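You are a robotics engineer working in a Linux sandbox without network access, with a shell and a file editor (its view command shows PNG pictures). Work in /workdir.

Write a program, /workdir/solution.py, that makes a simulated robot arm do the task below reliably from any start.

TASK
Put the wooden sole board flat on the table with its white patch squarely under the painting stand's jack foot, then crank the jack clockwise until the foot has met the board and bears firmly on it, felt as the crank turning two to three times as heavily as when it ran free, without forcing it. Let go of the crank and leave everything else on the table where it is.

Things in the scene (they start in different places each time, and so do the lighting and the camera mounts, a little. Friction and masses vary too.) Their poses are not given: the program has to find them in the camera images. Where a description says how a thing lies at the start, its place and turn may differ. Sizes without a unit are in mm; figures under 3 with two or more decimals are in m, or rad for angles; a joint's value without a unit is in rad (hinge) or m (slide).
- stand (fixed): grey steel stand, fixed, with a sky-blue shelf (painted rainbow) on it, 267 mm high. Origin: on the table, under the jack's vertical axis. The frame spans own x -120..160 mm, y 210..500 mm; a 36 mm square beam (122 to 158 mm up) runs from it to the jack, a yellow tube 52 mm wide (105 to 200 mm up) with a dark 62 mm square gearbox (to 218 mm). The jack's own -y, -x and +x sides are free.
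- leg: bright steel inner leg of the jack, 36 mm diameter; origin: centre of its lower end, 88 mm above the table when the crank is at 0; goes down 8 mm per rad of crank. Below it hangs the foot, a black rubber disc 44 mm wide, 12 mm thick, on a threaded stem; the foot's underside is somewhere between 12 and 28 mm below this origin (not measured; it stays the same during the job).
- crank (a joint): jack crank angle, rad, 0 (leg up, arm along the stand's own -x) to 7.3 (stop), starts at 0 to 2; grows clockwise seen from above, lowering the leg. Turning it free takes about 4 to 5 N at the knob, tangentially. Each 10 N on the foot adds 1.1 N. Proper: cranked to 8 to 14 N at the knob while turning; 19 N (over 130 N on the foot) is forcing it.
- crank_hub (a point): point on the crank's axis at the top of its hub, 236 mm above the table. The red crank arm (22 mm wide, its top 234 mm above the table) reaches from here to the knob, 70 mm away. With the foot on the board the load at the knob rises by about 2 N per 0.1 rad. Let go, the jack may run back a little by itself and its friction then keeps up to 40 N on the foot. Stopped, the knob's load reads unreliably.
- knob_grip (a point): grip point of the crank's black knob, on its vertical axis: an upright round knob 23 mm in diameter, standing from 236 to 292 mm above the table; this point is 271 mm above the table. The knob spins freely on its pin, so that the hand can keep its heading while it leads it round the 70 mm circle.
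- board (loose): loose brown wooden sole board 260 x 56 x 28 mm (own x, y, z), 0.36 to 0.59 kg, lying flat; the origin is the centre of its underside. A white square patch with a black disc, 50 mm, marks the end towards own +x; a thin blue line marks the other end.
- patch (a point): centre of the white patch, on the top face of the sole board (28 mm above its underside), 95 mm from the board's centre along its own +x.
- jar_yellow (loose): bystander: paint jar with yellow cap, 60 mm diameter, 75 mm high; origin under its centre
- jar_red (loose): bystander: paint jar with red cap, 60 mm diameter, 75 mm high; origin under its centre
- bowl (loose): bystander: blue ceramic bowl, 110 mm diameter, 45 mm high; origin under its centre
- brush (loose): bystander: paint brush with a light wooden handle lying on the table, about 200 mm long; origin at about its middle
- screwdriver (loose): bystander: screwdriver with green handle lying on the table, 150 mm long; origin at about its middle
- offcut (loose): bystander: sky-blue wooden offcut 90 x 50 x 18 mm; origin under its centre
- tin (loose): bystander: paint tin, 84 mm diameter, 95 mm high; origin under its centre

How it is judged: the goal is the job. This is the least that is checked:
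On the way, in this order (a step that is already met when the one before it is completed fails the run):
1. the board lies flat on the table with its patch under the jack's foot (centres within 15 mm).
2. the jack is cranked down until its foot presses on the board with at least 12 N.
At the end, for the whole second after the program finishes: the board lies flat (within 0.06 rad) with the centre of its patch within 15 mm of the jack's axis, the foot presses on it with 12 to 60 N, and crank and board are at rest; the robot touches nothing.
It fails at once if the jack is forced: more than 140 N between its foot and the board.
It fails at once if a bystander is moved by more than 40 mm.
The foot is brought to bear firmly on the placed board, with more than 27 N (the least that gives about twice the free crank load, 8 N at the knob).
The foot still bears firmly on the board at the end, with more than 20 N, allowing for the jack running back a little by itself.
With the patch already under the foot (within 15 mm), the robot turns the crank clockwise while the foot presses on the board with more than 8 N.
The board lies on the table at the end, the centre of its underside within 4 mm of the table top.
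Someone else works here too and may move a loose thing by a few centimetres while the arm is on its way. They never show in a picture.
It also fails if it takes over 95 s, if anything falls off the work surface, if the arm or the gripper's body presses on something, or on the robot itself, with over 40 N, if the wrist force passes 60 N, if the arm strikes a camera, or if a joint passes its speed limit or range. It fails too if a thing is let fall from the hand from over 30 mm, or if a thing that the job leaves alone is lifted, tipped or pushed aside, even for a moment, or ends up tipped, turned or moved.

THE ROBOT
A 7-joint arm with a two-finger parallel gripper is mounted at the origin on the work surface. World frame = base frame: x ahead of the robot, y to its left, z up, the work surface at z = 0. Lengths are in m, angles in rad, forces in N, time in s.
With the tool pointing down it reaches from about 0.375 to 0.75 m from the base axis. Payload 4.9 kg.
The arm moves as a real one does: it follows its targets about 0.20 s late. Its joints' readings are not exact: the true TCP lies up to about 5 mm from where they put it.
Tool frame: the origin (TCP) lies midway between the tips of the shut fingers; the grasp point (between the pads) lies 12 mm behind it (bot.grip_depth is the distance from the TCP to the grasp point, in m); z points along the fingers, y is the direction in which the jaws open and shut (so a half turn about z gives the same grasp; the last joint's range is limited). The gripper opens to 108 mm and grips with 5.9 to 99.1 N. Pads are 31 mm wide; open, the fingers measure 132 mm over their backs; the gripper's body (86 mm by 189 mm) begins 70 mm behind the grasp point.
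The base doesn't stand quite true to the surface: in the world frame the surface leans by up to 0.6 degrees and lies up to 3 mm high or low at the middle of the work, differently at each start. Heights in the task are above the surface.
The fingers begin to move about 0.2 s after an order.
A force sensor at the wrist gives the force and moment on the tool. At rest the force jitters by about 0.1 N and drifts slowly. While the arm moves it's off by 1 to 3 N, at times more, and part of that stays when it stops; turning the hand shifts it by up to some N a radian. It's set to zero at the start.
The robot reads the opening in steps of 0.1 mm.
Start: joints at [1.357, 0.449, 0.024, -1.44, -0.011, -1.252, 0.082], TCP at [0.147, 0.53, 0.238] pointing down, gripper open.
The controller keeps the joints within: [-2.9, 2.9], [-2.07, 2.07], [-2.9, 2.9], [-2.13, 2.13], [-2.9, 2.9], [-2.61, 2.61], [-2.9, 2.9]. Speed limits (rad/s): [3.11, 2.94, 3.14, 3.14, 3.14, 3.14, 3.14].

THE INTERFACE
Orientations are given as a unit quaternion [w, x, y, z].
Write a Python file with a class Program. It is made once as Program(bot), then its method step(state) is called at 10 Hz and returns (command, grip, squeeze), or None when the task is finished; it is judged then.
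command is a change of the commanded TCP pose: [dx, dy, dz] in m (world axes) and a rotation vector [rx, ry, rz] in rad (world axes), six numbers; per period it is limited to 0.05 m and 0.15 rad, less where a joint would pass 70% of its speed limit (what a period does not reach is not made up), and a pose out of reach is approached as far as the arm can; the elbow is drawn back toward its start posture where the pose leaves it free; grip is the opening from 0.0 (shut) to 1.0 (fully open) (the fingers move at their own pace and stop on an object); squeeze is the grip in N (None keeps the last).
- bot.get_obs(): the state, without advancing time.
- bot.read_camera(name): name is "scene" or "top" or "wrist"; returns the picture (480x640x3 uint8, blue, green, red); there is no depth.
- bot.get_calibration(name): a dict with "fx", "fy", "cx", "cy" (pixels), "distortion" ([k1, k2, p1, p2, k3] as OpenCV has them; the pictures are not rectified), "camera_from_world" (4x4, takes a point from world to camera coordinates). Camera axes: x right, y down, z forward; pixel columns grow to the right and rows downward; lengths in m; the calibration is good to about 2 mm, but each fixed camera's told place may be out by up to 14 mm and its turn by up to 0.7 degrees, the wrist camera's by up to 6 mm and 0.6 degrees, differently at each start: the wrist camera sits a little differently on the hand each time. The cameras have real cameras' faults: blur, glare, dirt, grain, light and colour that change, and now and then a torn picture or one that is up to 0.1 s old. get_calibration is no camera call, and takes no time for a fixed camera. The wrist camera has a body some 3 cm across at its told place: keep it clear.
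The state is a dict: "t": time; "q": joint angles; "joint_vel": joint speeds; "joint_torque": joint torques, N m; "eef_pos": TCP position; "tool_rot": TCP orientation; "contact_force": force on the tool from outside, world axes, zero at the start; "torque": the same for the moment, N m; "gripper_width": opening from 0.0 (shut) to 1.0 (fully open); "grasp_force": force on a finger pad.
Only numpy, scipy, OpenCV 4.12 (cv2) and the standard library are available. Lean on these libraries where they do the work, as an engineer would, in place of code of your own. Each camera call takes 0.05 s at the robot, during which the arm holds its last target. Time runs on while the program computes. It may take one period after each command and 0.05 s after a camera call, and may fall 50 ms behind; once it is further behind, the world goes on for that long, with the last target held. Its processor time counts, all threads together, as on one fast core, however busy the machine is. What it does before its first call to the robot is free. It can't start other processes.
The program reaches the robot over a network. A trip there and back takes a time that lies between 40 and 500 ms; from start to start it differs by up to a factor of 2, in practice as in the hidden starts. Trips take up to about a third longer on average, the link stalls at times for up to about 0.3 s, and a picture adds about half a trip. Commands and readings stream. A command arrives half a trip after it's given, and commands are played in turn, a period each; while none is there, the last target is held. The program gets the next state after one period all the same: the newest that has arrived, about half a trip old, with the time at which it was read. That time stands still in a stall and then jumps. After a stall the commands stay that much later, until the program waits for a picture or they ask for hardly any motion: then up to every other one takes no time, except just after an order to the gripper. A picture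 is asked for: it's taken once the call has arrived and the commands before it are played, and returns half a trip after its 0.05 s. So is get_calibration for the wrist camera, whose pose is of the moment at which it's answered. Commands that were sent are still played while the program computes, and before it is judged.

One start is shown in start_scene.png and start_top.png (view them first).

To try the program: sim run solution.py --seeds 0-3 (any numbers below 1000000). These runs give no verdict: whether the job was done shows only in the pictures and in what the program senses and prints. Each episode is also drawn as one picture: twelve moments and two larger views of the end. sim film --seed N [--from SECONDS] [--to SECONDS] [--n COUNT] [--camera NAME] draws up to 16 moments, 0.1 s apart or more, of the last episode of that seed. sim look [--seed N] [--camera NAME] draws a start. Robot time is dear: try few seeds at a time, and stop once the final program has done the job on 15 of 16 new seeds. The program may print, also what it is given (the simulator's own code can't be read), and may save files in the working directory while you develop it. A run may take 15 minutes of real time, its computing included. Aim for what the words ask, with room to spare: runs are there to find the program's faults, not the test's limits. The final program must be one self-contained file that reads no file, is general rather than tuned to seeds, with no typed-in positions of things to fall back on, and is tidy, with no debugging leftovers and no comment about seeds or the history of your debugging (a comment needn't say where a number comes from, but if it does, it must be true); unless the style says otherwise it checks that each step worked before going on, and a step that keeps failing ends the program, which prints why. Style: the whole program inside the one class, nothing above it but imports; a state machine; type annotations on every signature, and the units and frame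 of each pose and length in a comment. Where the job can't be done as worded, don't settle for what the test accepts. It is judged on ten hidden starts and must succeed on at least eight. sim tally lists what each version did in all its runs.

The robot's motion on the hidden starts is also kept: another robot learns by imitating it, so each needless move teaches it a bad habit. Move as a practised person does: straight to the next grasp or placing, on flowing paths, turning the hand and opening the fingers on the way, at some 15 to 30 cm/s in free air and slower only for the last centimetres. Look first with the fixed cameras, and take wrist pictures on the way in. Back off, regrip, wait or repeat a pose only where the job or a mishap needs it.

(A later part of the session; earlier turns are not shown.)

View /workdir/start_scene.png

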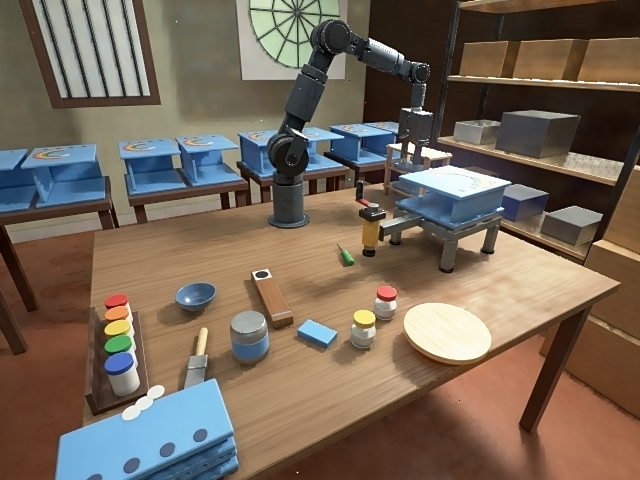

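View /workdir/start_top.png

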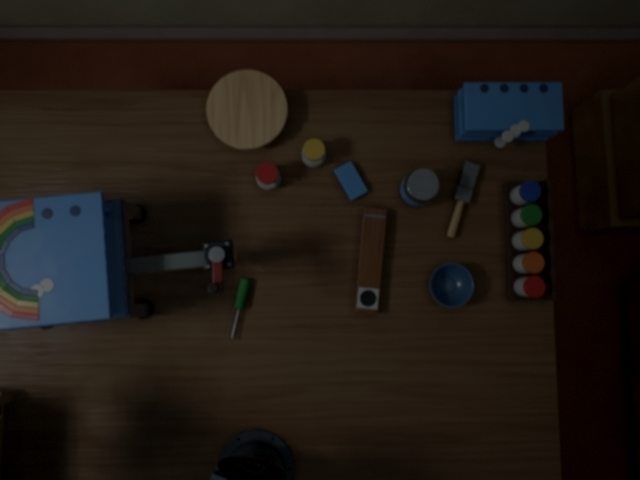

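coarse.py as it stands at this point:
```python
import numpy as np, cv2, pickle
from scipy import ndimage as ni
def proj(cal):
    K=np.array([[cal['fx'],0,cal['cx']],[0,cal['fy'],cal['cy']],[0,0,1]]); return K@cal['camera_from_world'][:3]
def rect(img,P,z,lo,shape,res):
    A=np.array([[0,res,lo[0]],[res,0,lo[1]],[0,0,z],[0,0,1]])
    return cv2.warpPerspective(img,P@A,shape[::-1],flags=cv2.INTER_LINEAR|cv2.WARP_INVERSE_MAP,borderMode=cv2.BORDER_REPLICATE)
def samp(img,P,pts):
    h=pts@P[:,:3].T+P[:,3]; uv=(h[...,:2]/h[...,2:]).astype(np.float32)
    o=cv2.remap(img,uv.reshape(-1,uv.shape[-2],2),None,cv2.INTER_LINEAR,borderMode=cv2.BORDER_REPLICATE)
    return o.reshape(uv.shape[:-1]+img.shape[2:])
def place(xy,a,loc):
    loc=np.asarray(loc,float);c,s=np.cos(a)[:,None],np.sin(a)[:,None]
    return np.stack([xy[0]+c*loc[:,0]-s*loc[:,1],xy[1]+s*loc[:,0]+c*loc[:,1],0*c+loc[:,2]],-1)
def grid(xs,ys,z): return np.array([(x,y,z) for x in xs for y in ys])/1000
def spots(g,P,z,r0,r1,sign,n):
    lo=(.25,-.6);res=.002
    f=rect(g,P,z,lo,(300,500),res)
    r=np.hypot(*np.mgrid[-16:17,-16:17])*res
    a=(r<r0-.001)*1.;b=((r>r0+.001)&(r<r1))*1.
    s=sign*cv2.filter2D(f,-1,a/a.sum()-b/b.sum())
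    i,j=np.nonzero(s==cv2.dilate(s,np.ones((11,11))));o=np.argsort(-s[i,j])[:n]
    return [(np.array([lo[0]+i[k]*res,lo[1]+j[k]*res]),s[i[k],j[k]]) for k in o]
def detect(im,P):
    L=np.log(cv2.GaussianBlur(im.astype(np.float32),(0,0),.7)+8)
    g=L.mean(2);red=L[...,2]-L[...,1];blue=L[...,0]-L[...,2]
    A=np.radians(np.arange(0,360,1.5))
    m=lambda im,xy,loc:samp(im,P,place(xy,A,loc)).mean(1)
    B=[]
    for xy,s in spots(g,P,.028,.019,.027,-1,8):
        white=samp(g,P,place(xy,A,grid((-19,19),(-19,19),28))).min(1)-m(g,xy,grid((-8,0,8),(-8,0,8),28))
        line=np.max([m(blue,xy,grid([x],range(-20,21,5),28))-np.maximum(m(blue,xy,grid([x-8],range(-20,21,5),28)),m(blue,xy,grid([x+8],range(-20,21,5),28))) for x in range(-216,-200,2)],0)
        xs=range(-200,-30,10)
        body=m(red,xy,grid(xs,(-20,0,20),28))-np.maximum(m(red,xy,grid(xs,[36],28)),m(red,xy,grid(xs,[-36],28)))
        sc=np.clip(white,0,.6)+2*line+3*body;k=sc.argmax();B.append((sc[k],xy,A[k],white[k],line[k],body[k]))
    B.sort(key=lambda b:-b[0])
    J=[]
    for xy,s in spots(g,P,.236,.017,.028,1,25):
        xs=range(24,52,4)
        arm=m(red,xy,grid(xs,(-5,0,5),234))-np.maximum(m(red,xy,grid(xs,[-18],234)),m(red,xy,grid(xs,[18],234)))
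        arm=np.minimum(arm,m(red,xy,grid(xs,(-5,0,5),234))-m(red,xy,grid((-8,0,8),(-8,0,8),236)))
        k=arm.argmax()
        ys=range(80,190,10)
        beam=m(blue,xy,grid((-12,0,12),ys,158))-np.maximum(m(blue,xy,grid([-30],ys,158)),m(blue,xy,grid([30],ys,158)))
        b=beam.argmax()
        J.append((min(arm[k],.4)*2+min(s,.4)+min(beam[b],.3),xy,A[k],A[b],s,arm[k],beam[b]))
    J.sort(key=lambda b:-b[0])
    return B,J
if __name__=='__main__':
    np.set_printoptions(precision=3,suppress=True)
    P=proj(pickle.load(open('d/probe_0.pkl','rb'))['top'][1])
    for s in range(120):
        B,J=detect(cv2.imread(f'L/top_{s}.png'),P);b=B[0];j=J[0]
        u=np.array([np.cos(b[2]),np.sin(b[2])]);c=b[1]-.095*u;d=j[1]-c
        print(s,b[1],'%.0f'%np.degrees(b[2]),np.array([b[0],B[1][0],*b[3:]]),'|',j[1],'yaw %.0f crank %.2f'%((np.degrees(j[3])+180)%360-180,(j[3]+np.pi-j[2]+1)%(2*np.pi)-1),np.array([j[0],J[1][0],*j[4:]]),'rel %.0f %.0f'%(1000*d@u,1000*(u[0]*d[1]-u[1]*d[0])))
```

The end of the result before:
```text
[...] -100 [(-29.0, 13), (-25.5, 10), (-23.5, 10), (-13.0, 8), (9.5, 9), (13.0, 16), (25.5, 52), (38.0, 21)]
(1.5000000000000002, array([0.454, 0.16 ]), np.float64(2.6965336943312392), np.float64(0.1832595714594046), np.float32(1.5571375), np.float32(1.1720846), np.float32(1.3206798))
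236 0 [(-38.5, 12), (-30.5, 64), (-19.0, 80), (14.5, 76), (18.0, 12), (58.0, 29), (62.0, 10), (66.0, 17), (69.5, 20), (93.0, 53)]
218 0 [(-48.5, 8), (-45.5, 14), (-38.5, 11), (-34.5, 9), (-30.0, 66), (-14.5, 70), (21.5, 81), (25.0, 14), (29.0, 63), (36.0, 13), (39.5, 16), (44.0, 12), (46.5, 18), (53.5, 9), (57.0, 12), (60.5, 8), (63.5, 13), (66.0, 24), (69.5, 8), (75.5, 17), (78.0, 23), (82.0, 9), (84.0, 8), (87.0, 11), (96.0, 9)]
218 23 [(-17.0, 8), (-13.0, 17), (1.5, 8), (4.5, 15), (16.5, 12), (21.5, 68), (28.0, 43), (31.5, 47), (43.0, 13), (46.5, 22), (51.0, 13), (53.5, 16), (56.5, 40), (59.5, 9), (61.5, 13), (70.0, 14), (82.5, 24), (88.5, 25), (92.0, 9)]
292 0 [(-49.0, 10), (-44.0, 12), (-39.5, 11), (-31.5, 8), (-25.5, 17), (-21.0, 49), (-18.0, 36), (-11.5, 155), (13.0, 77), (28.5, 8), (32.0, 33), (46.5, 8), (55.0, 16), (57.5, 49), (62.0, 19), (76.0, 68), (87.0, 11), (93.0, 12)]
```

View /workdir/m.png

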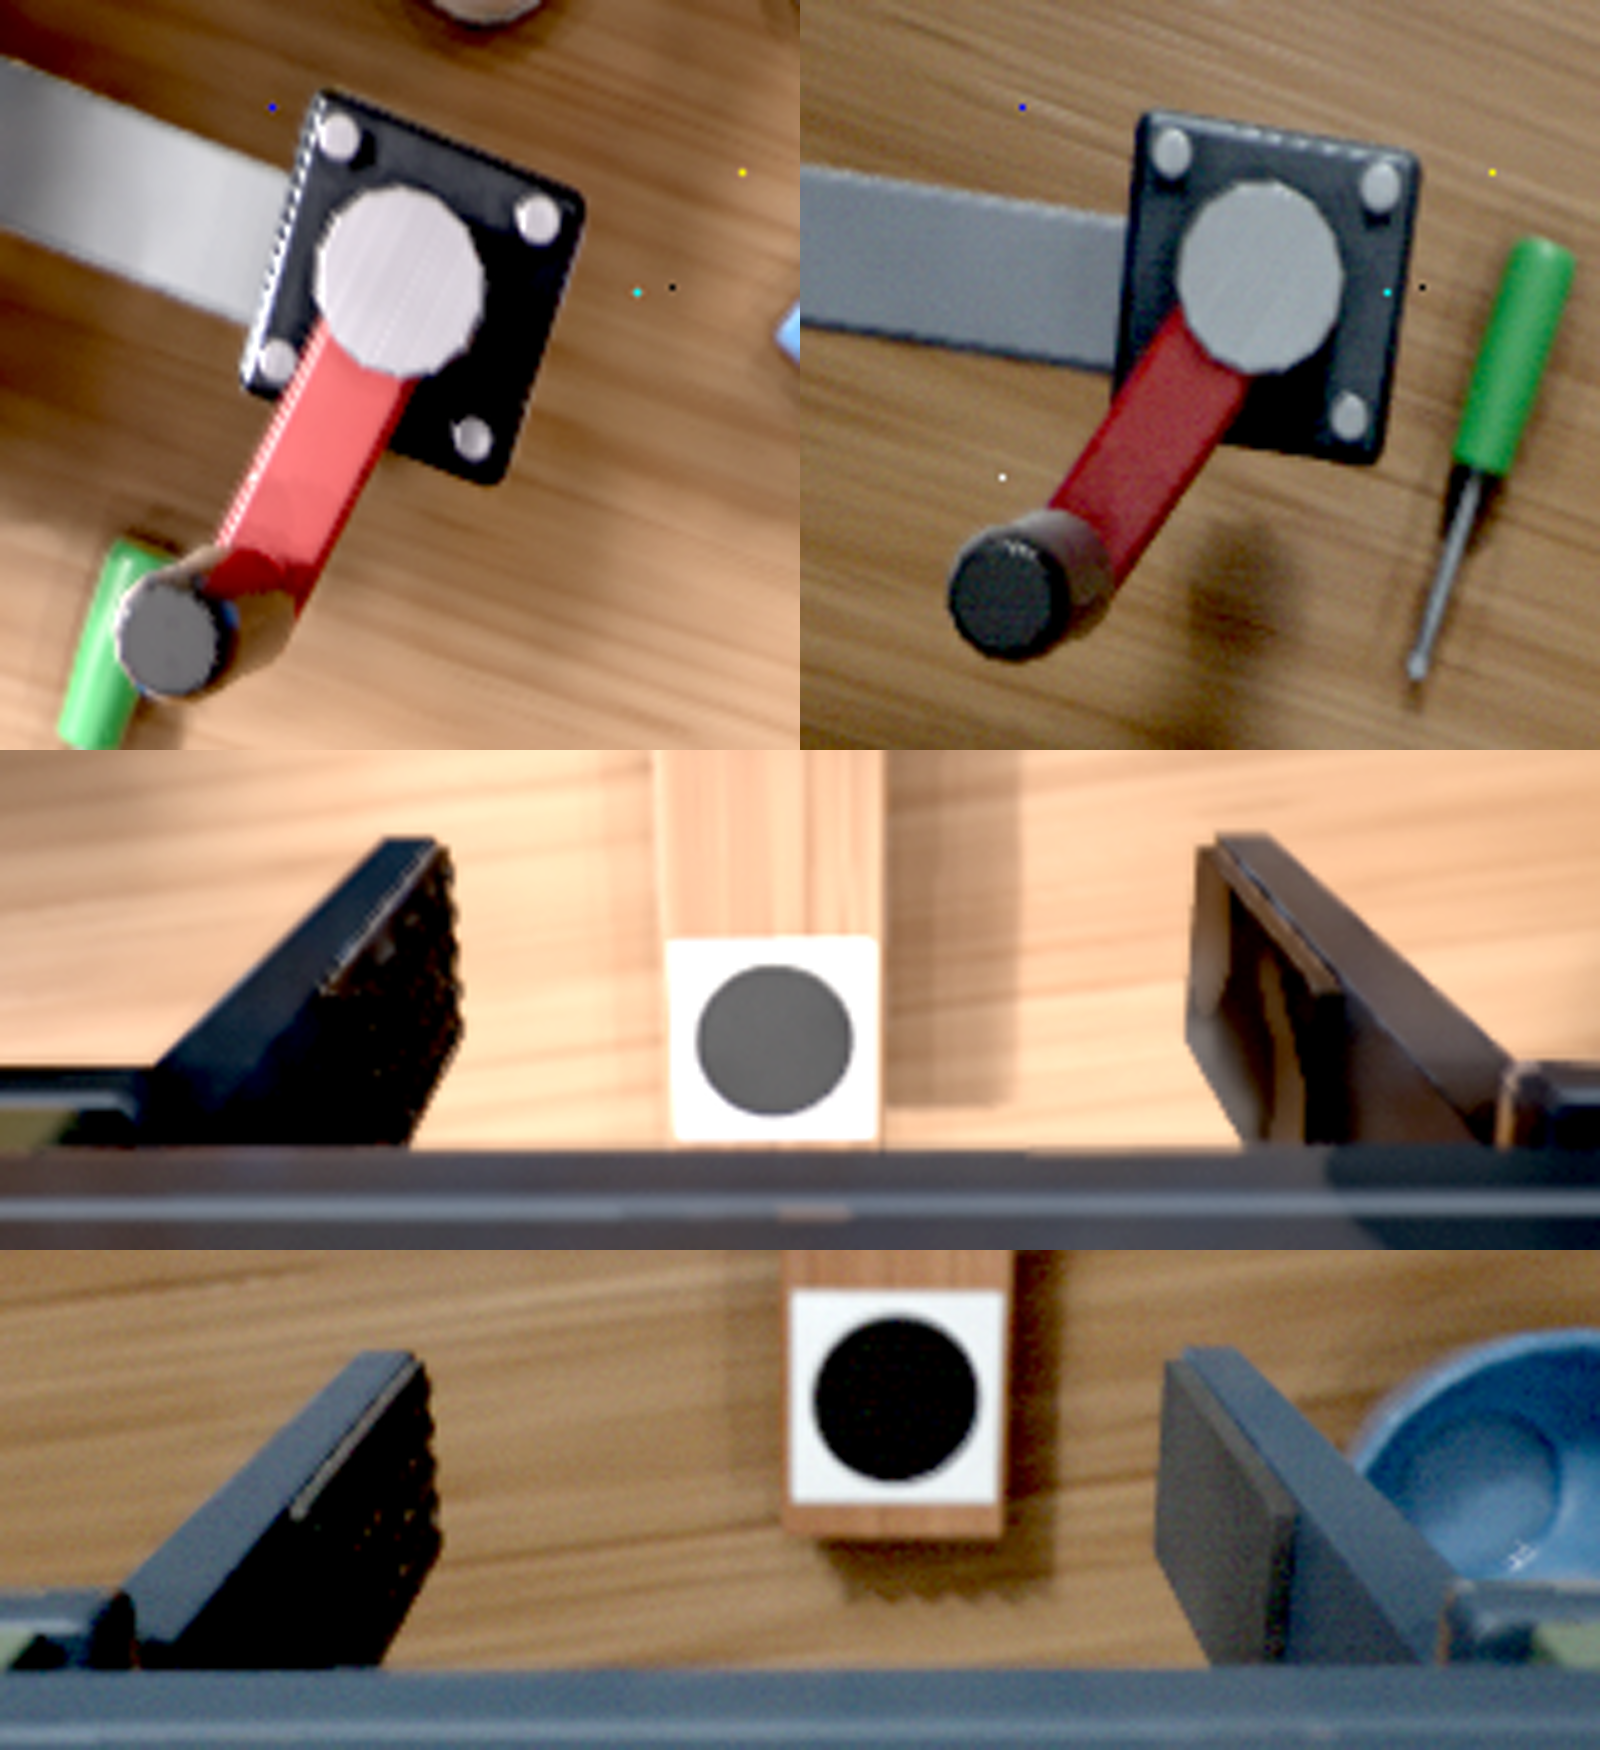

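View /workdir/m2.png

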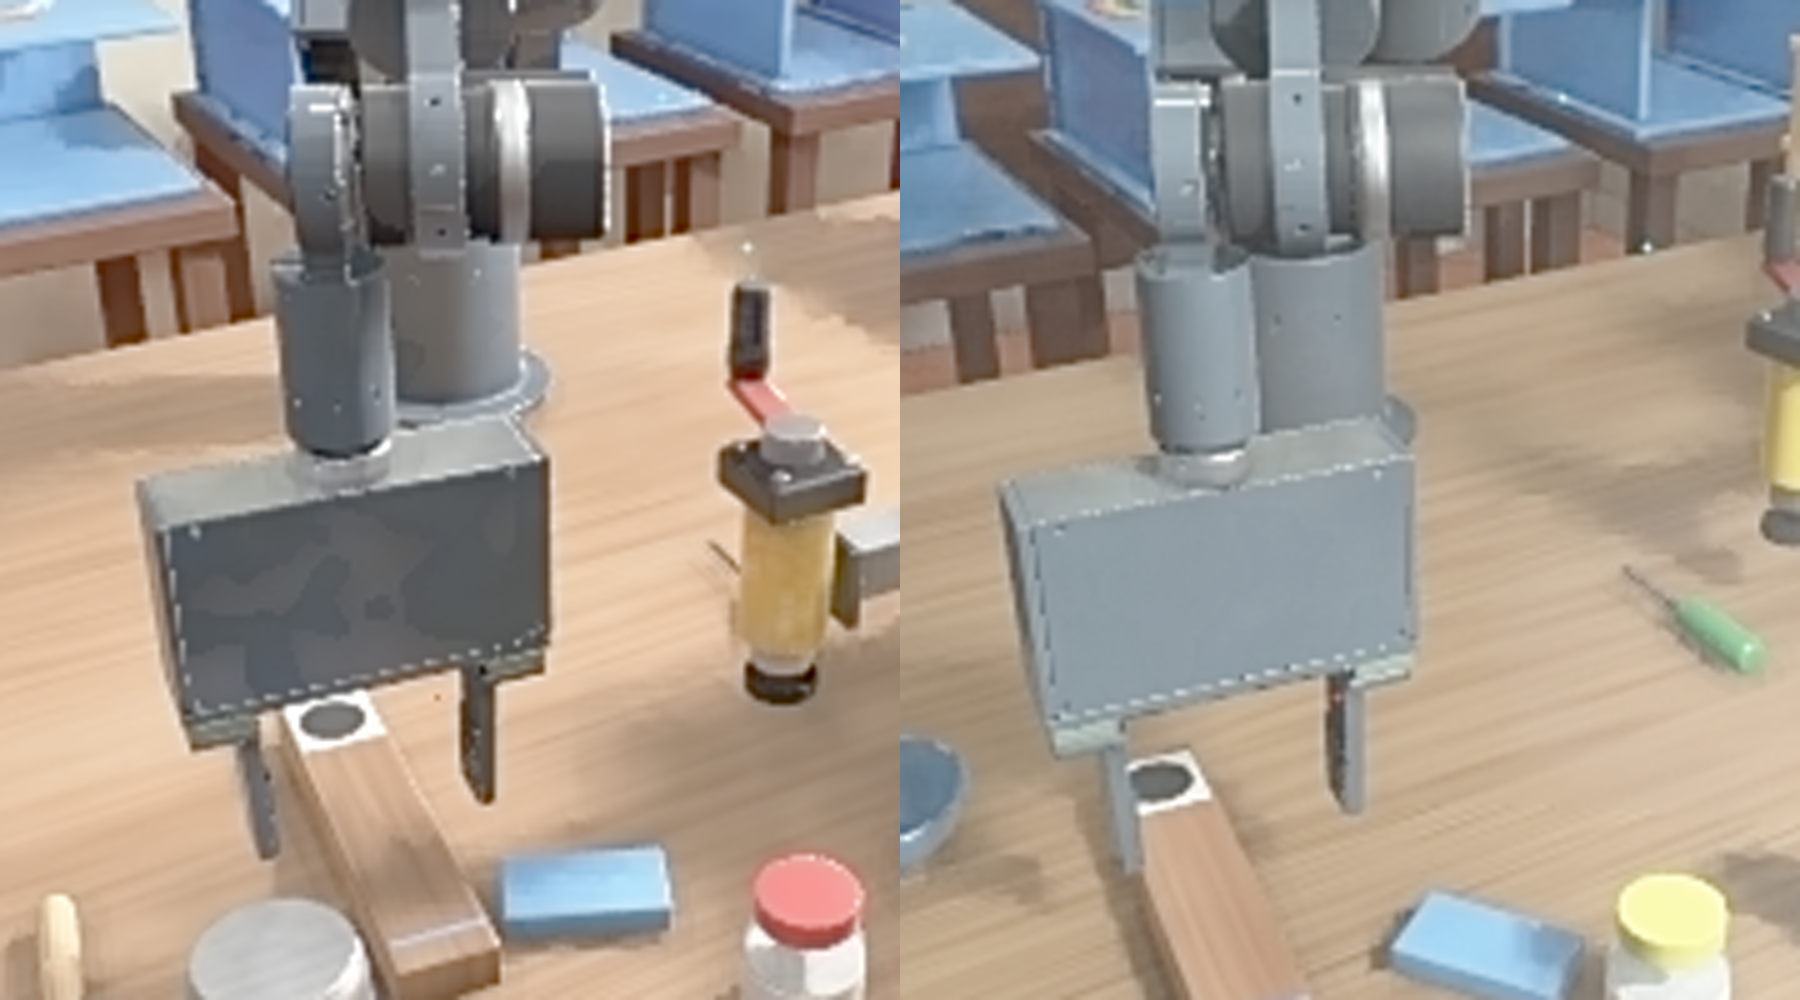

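```bash
cd /workdir; for s in $(seq 0 39); do p=$(sim look --seed $s --camera wrist | awk '{print $2}'); mv $p L/wrist_$s.png; done
cat > fing.py <<'E'
import numpy as np,cv2,pickle
from scipy.spatial.transform import Rotation as R
from scipy.optimize import least_squares
np.set_printoptions(precision=2,suppress=True,linewidth=160)
D=pickle.load(open('d/probe_0.pkl','rb'));st=D['st'];cal=D['wrist'][1]
T=np.eye(4);T[:3,:3]=R.from_quat(st['tool_rot'],scalar_first=True).as_matrix();T[:3,3]=st['eef_pos']
C=np.linalg.inv(cal['camera_from_world']@T);K=np.array([[cal['fx'],0,cal['cx']],[0,cal['fy'],cal['cy']],[0,0,1]])
def pr(x,p):
    Rm=R.from_rotvec(np.radians(x[3:])).as_matrix()@C[:3,:3];h=((p-x[:3])/1000-C[:3,3])@Rm@K.T;return h[:,:2]/h[:,2:]
def model(G):
    S=[]
    for s in(1,-1):
        S+=[((G[0],s*58,0),(G[0],s*63,0),4),((G[0],s*G[1],-4),(G[0],s*G[1],-55),10),((10,s*G[2],0),(-10,s*G[2],0),7),((G[3],s*G[2],-3),(G[3],s*G[2],-22),5)]
    S+=[((G[4],-30,-82),(G[4],30,-82),10)]
    P=np.vstack([np.linspace(a,b,n) for a,b,n in S]);Tn=np.vstack([np.tile(np.subtract(b,a)/np.linalg.norm(np.subtract(b,a)),(n,1)) for a,b,n in S])
    return P,Tn,np.concatenate([[i]*s[2] for i,s in enumerate(S)])
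def meas(im,x,G,rad):
    P,Tn,_=model(G);uv=pr(x,P);t=pr(x,P+Tn)-uv;t/=np.linalg.norm(t,axis=1)[:,None];n=t[:,::-1]*[1,-1]
    o=np.arange(-rad,rad+.1,.25);q=(uv[:,None]+o[None,:,None]*n[:,None]).astype(np.float32)
    p=cv2.remap(im,q,None,cv2.INTER_CUBIC);d=np.linalg.norm(np.gradient(p,axis=1),axis=2)
    return uv+o[d.argmax(1)][:,None]*n,n
ims=[cv2.GaussianBlur(cv2.imread(f'L/wrist_{s}.png').astype(np.float32),(0,0),.8) for s in range(40)]
G=np.array([15.5,66,54,-15.5,43.]);X=np.zeros((40,6));sig=np.array([3,3,3,.3,.3,.3])
for rad in (10,6,3,2):
    M=[meas(im,x,G,rad) for im,x in zip(ims,X)]
    def f(v):
        G=v[:5];X=v[5:].reshape(-1,6);P=model(G)[0]
        return np.concatenate([((pr(x,P)-m)*n).sum(1)/.7 for x,(m,n) in zip(X,M)]+[(X/sig).ravel()/2])
    r=least_squares(f,np.r_[G,X.ravel()],loss='soft_l1',max_nfev=15);G=r.x[:5];X=r.x[5:].reshape(-1,6)
    print(rad,G,X.mean(0),X.std(0))
N=len(model(G)[0]);res=r.fun[:40*N].reshape(40,N)*.7
print(np.median(res,0));print((abs(res)<1).mean(1));print(X)
out=[]
for k in range(12):
    i=cv2.resize(ims[k][220:320,160:480].clip(0,255).astype(np.uint8),None,fx=3,fy=3,interpolation=cv2.INTER_CUBIC)
    for u in (pr(X[k],model(G)[0])-[160,220]+.5)*3-.5: cv2.circle(i,tuple(np.round(u).astype(int)),1,(0,255,0),-1)
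    out.append(i)
cv2.imwrite('m.png',np.vstack([np.hstack(out[j:j+2]) for j in range(0,12,2)]))
E
python3 fing.py
```

View /workdir/m.png

```text
10 [ 19.01  64.7   54.35 -11.07  45.25] [ 0.28 -1.01  0.54 -0.64  1.03 -0.15] [3.64 3.46 3.98 1.03 1.82 0.57]
6 [20.44 63.2  53.23 -9.26 45.81] [-0.48 -0.53  4.16 -0.54  1.26 -0.15] [3.45 2.43 4.04 0.71 1.64 0.69]
3 [20.95 63.1  53.11 -8.71 46.08] [-0.6  -0.19  4.36 -0.46  1.45 -0.09] [3.42 2.13 3.92 0.63 1.53 0.8 ]
2 [21.   63.34 53.31 -8.69 46.07] [-0.36  0.01  3.63 -0.41  1.47 -0.07] [3.23 2.13 3.88 0.6  1.43 0.79]
[ 0.1   0.11  0.11  0.26  0.12 -0.04 -0.02 -0.22 -0.06 -0.1  -0.25 -0.29 -0.33 -0.25  0.12  0.16  0.06  0.21  0.3   0.24 -1.26 -0.07  0.04  0.26  0.42  0.47
  0.39  0.45  0.26 -0.74 -0.44 -0.32 -0.35 -0.27 -0.16 -0.16 -0.01  0.03 -0.01  0.29 -0.15  0.08  0.09 -0.27  0.09 -0.58  1.43  0.44  0.19  0.18  0.22  0.07
 -0.12  0.61  0.14 -0.3  -0.12 -0.07 -0.21 -0.1   0.33 -0.41]
[0.84 0.77 0.84 0.81 0.76 0.66 0.84 0.82 0.82 0.92 0.84 0.81 0.66 0.84 0.9  0.76 0.85 0.74 0.73 0.84 0.63 0.69 0.74 0.9  0.63 0.9  0.94 0.73 0.6  0.89 0.79
 0.6  0.89 0.76 0.87 0.85 0.92 0.82 0.9  0.87]
[[ -0.24  -2.72   3.26  -0.58   2.39  -0.4 ]
 [  1.18   3.12   3.46  -0.66   1.54  -0.07]
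 [ -2.15  -0.38  -1.97   0.18   3.25  -0.63]
 [ -0.01  -0.65   6.66  -0.63   1.04  -0.04]
 [  0.54   0.08   1.66  -0.36   0.43   0.08]
 [ -0.08  -0.68   4.08  -0.17  -0.22  -0.06]
 [  0.25  -1.77   7.43  -0.5    1.19   0.12]
 [  0.38   2.93   4.92   0.16   1.15   0.07]
 [ -2.2    2.15   1.58   0.1    2.36  -0.67]
 [ -0.57  -1.44   4.33   0.06   1.23  -0.19]
 [  2.58   3.5    1.05  -0.52   1.29   0.03]
 [ -1.72  -0.95  -3.49   0.4    3.25  -0.68]
 [-12.05   0.79   0.38  -0.37   4.69  -0.11]
 [ -1.3   -2.46   5.11  -0.01   1.56  -0.29]
 [  1.93  -1.53   3.74  -0.37   1.3   -0.21]
 [ -2.86   4.58   6.76  -0.71   1.87   0.12]
 [  1.23   1.58   5.74   0.03   1.91  -0.37]
 [ -0.91   2.15   8.7    0.1    0.28  -0.21]
 [ -4.64  -1.05   1.5   -0.11   3.91  -0.69]
 [  2.49   1.7    3.45  -0.51   0.72  -0.7 ]
 [  0.69  -0.25   9.2   -0.94   0.91   0.56]
 [  3.15   1.14   8.79  -0.    -0.56   0.17]
 [-10.18  -0.8   -5.92  -0.34   5.11   0.08]
 [ -1.56  -1.04   6.56  -0.09   2.31  -0.85]
 [  3.27   3.51   7.92  -2.63  -0.24   4.29]
 [  1.37   2.96   2.96  -0.72   1.53   0.04]
 [  2.02   1.52   2.58  -0.3    2.01  -0.2 ]
 [  0.47  -1.28   7.57  -0.55   0.74   1.05]
 [  7.1   -5.33  11.15  -2.7   -2.6   -0.72]
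 [ -0.47  -1.44   3.85  -0.62   2.35  -0.05]
 [ -0.95  -1.57  -1.98  -0.82   2.41  -0.12]
 [  2.13  -2.88   9.05   0.12  -0.7   -0.16]
 [ -1.77  -0.29   5.26  -0.46   1.55  -0.71]
 [ -1.8    0.03   5.12  -0.13  -0.2   -0.54]
 [  3.14   2.3    3.29  -0.19   1.21  -0.19]
 [ -0.44  -0.23  -3.94  -0.27   2.36   0.34]
 [  0.45  -1.66   1.27  -0.16   0.61  -0.11]
 [ -2.4    1.42  -2.71  -0.33   2.34  -0.13]
 [  0.3   -2.85   2.29  -0.75   1.94  -0.49]
 [ -0.92  -1.78   4.64  -0.14   0.73   0.02]]
```

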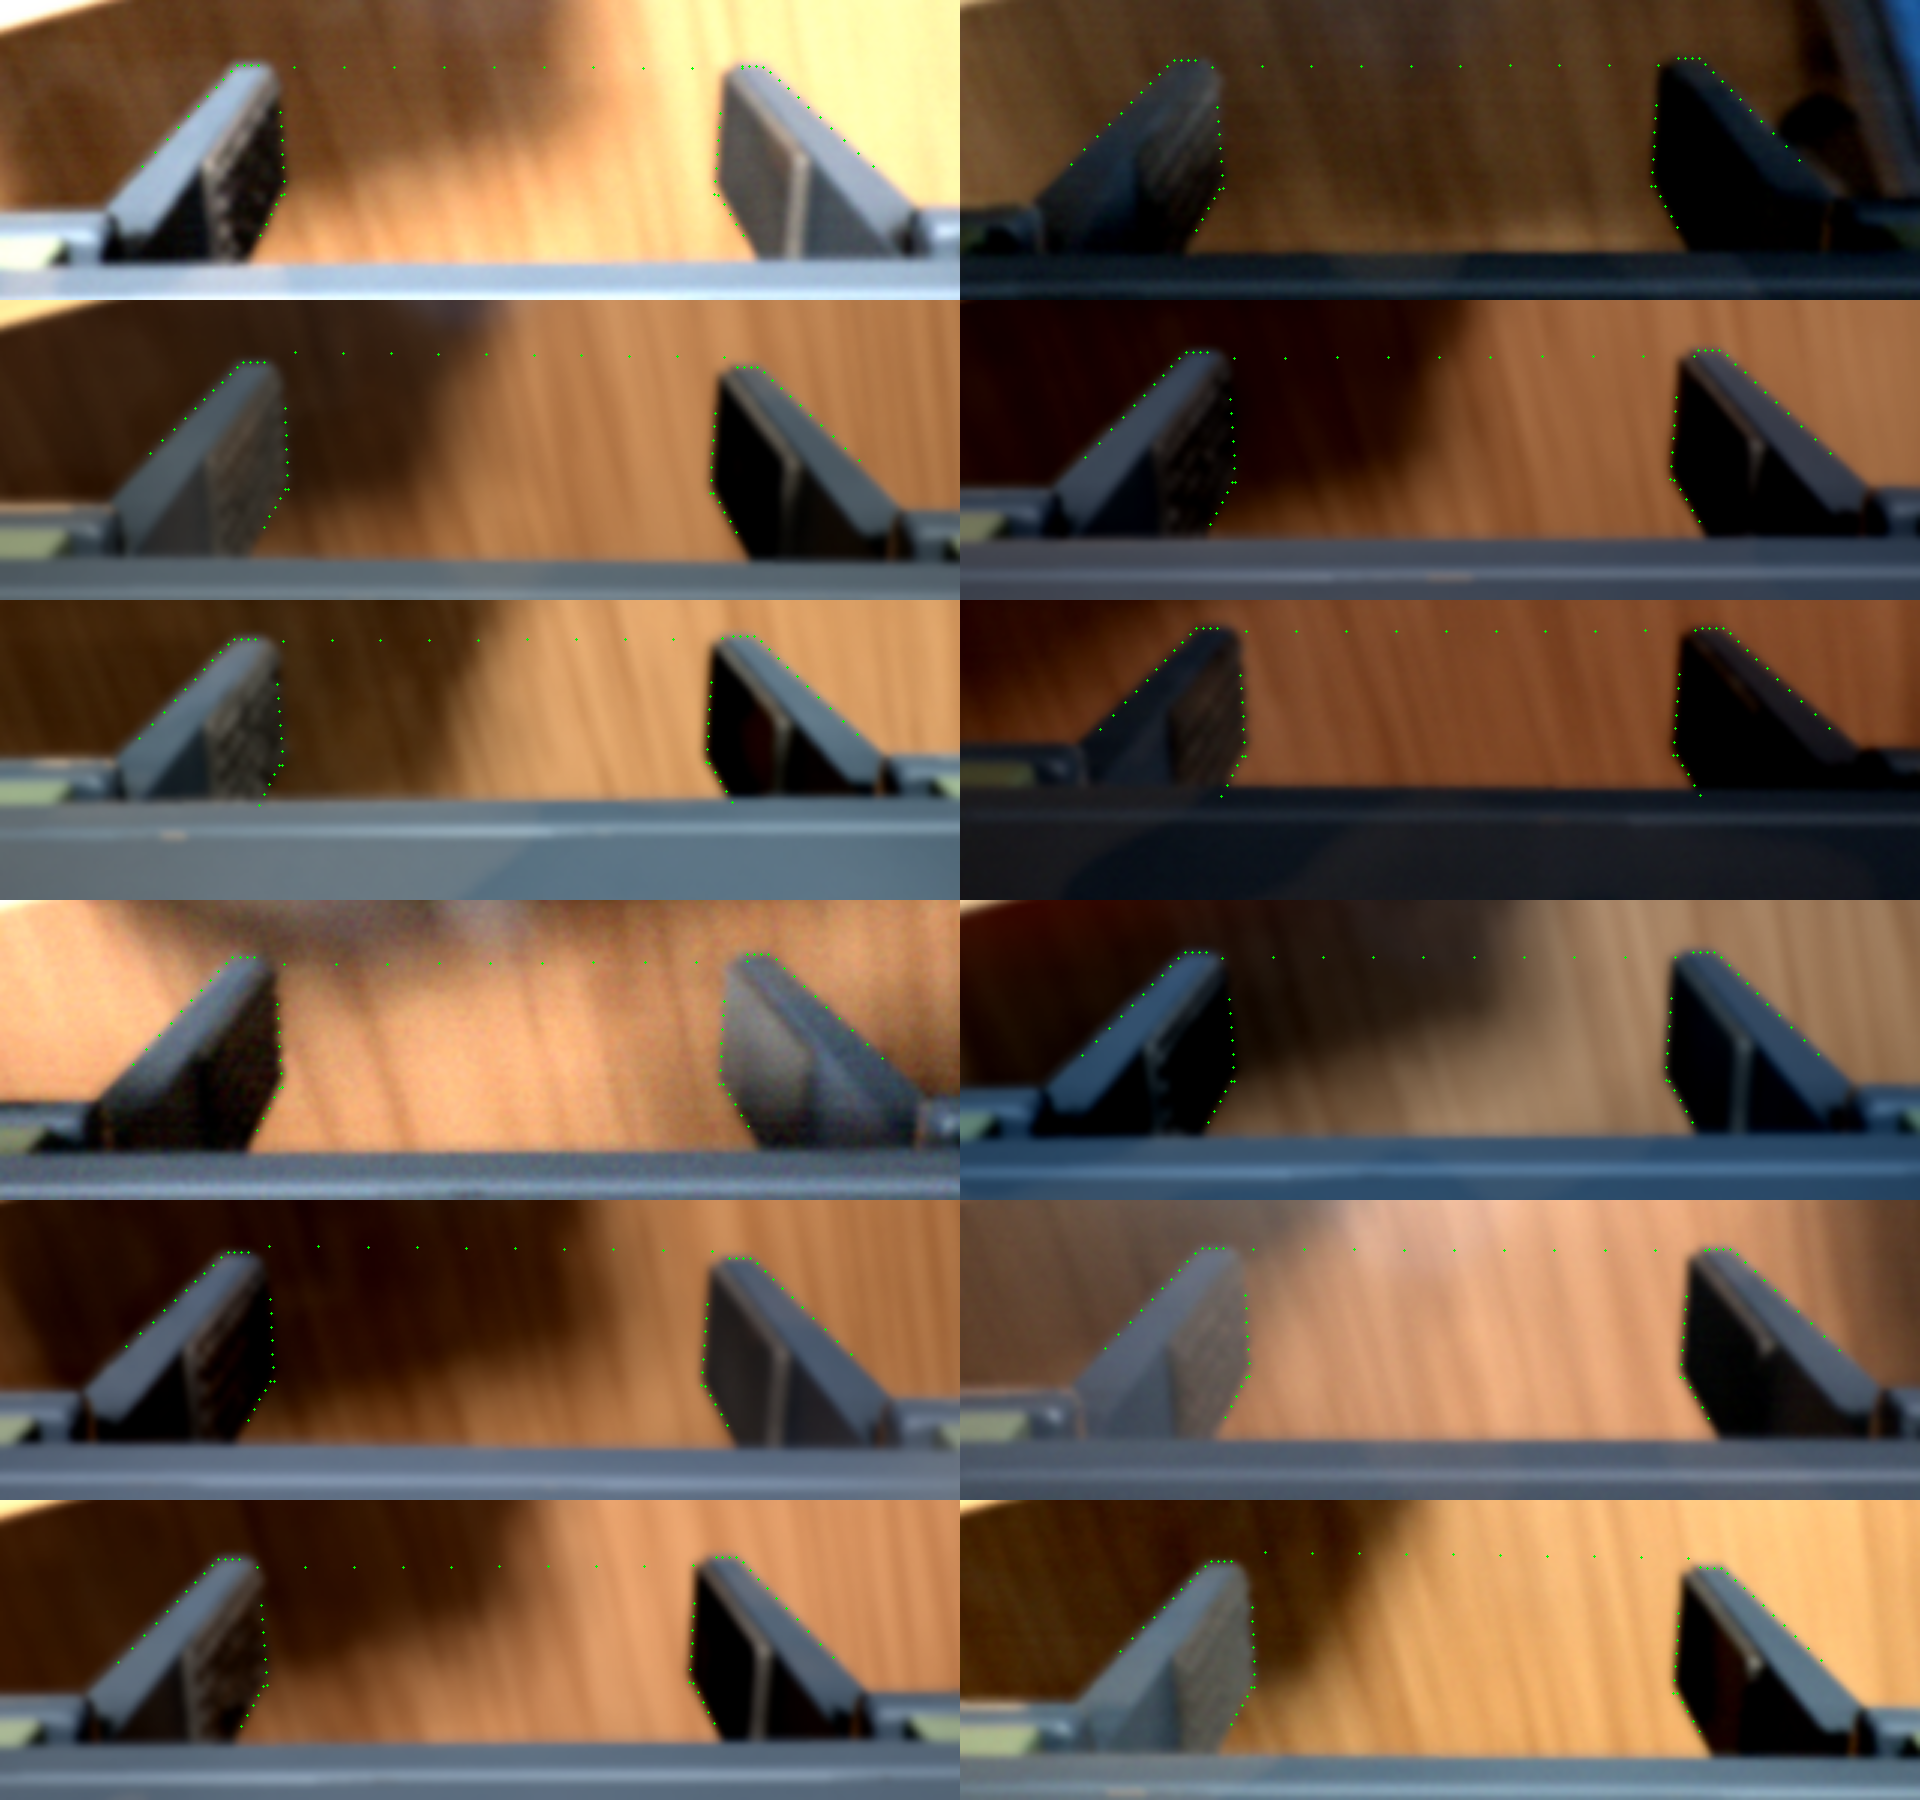

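```bash
cd /workdir; python3 - <<'E'
s=open('fing.py').read()
s=s.replace("S+=[((G[0],s*58,0),(G[0],s*63,0),4),((G[0],s*G[1],-4),(G[0],s*G[1],-55),10),((10,s*G[2],0),(-10,s*G[2],0),7),((G[3],s*G[2],-3),(G[3],s*G[2],-22),5)]",
"S+=[((G[0],s*58,0),(G[0],s*62,0),4),((G[0],s*G[1],-6),(G[0],s*G[5],-55),10),((10,s*G[2],0),(-8,s*G[2],0),7),((G[3],s*G[2],-4),(G[3],s*G[2],-16),4)]")
s=s.replace("((G[4],-30,-82),(G[4],30,-82),10)","((G[4],-18,-100),(G[4],18,-100),10)").replace("G=np.array([15.5,66,54,-15.5,43.])","G=np.array([16.5,65,54,-13.5,25.,65])").replace("v[:5]","v[:6]").replace("v[5:]","v[6:]").replace("r.x[:5]","r.x[:6]").replace("r.x[5:]","r.x[6:]")
s=s.replace("M=[meas(im,x,G,rad)","M=[meas(im,x,G,rad)").replace("(X/sig).ravel()/2]","(X/sig).ravel()/1.5]+[np.tile(X.mean(0)/sig,200)]")
s=s.replace("d=np.linalg.norm(np.gradient(p,axis=1),axis=2)","d=np.linalg.norm(np.gradient(p,axis=1),axis=2)+2*np.abs(np.gradient(p[...,2]-p[...,0],axis=1))")
s=s.replace("(10,6,3,2)","(12,8,4,2)")
open('fing.py','w').write(s)
E
python3 fing.py
```

View /workdir/m.png

```text
12 [ 14.94  65.    54.88 -15.08  25.36  66.69] [ 0.03  0.95  0.01 -0.08 -0.   -0.02] [2.58 1.97 2.18 0.37 0.81 0.27]
8 [ 15.1   64.88  54.83 -15.24  25.38  66.62] [-0.01  1.    0.02 -0.06 -0.01 -0.06] [2.41 1.91 2.22 0.3  0.72 0.28]
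4 [ 15.12  64.86  54.78 -15.13  25.36  66.61] [-0.    0.98  0.02 -0.05 -0.01 -0.07] [2.36 1.98 2.23 0.28 0.75 0.27]
2 [ 15.11  64.85  54.76 -15.08  25.34  66.59] [-0.01  0.99  0.02 -0.04 -0.01 -0.08] [2.35 2.01 2.25 0.29 0.77 0.27]
[ 0.25  0.25  0.26  0.26 -0.15 -0.24 -0.1  -0.19 -0.2  -0.24 -0.01 -0.15 -0.05 -0.22  0.08 -0.02  0.01 -0.06  0.02  0.19  0.06  0.15  0.27  0.29  0.38  0.12
  0.27  0.23  0.18 -0.05 -0.12 -0.25 -0.22 -0.25  0.03 -0.18 -0.18 -0.27 -0.15 -0.31  0.3  -0.03  0.27 -0.01  0.25 -0.09  0.48  0.23  0.28  0.27 -0.04 -0.03
 -0.02 -0.01  0.01 -0.    0.02  0.01  0.   -0.06]
[0.93 0.95 1.   1.   0.8  0.88 0.97 0.97 0.97 0.98 0.92 1.   0.97 0.98 1.   0.92 1.   0.98 0.98 0.97 0.88 1.   1.   0.92 0.85 1.   0.95 0.93 0.82 0.95 0.88
 0.97 0.98 0.85 0.98 0.93 1.   0.97 0.9  0.97]
[[ 1.46 -1.29  0.44 -0.2   0.46 -0.11]
 [ 1.38  4.02 -0.71 -0.3   0.17 -0.01]
 [ 3.05 -0.07 -1.91  0.25  0.19 -0.47]
 [-1.62  1.51  1.    0.13  0.23  0.08]
 [ 2.64  0.92 -0.59 -0.07 -1.6   0.16]
 [-0.2   0.49  1.14  0.18 -1.6   0.04]
 [-1.23 -2.51  2.91 -0.63  0.34 -0.03]
 [-1.86  2.43 -0.19 -0.03  0.57  0.08]
 [ 0.13  3.44 -0.25  0.41  0.24 -0.46]
 [-0.66 -1.28  1.1   0.09 -0.11 -0.03]
 [ 1.6   3.85 -3.65 -0.35  0.33 -0.05]
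 [ 3.34  0.09 -3.64  0.62  0.28 -0.35]
 [-3.1   1.13  2.26 -0.3   0.25  0.08]
 [-1.05 -1.14  2.06  0.3   0.16  0.03]
 [ 1.63 -0.46 -0.1  -0.14  0.08  0.08]
 [-3.63  5.25  1.95 -0.46  0.85  0.03]
 [ 0.74  1.42  2.2  -0.06  0.71 -0.24]
 [-4.76  2.58  2.44  0.34  0.25 -0.29]
 [ 2.09 -0.28  2.87  0.01  0.26 -0.33]
 [ 0.84  2.47 -0.68 -0.23 -0.08 -0.66]
 [-3.14 -0.45  1.22 -0.6   0.87  0.12]
 [-3.88  1.26  0.55  0.12  0.51  0.16]
 [ 0.98 -0.33 -2.5  -0.27  0.12  0.25]
 [-1.71 -0.46  3.71  0.09  0.95 -0.7 ]
 [-0.06  5.05  2.02 -0.26 -1.91  0.01]
 [ 1.48  4.27 -0.26 -0.37  0.16  0.25]
 [ 3.42  2.19  0.19 -0.1   0.16 -0.13]
 [-0.88 -2.66 -3.22  0.14 -0.1  -0.16]
 [ 2.68  3.21  2.57 -0.16 -2.3  -0.12]
 [ 2.36  0.65  1.73  0.02  0.07  0.15]
 [ 2.3   0.83 -3.12 -0.34  0.02  0.39]
 [-4.2  -1.79 -1.05  0.67  0.22 -0.19]
 [-2.32  1.27  1.58 -0.06  0.38 -0.5 ]
 [-0.39  0.83  2.95  0.04 -2.08 -0.36]
 [ 2.59  3.47 -0.46  0.07  0.09  0.  ]
 [ 2.76  1.36 -5.21  0.08  0.01  0.63]
 [-1.22 -0.92 -3.16  0.11 -0.15 -0.06]
 [ 0.9   0.96 -4.35 -0.33 -0.06 -0.33]
 [ 1.73 -0.02  0.18 -0.08  0.15 -0.01]
 [-4.38 -1.82 -1.3  -0.07  0.56  0.03]]
```

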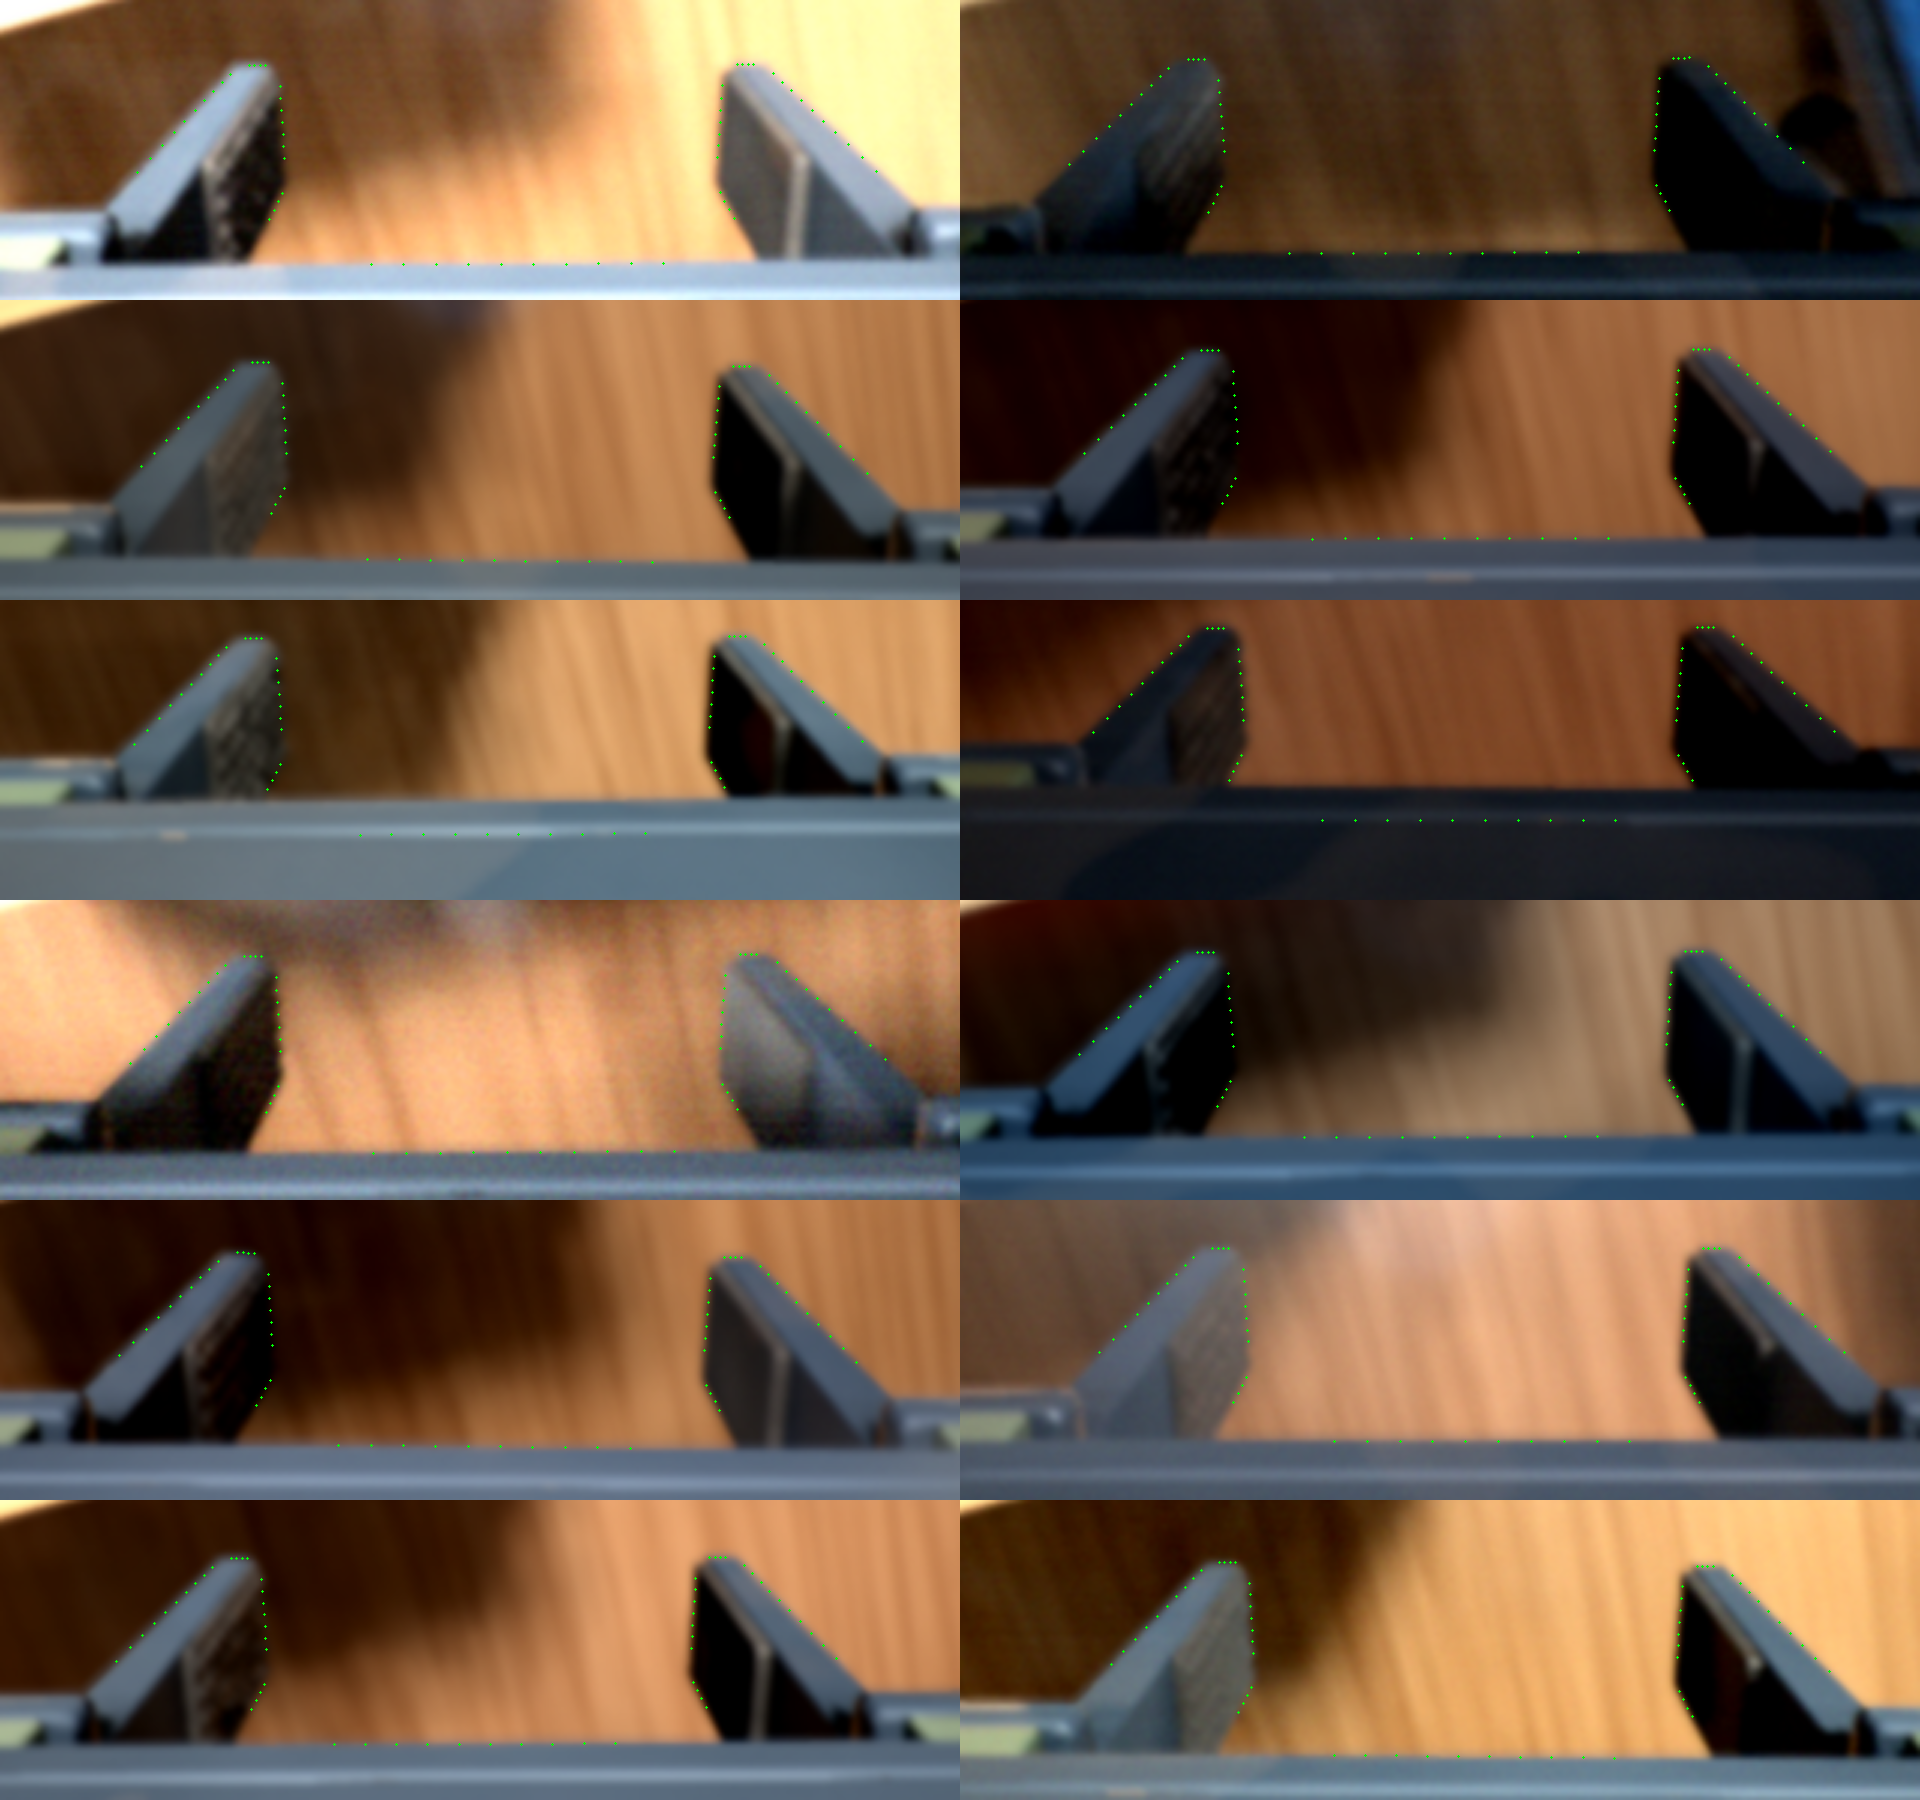

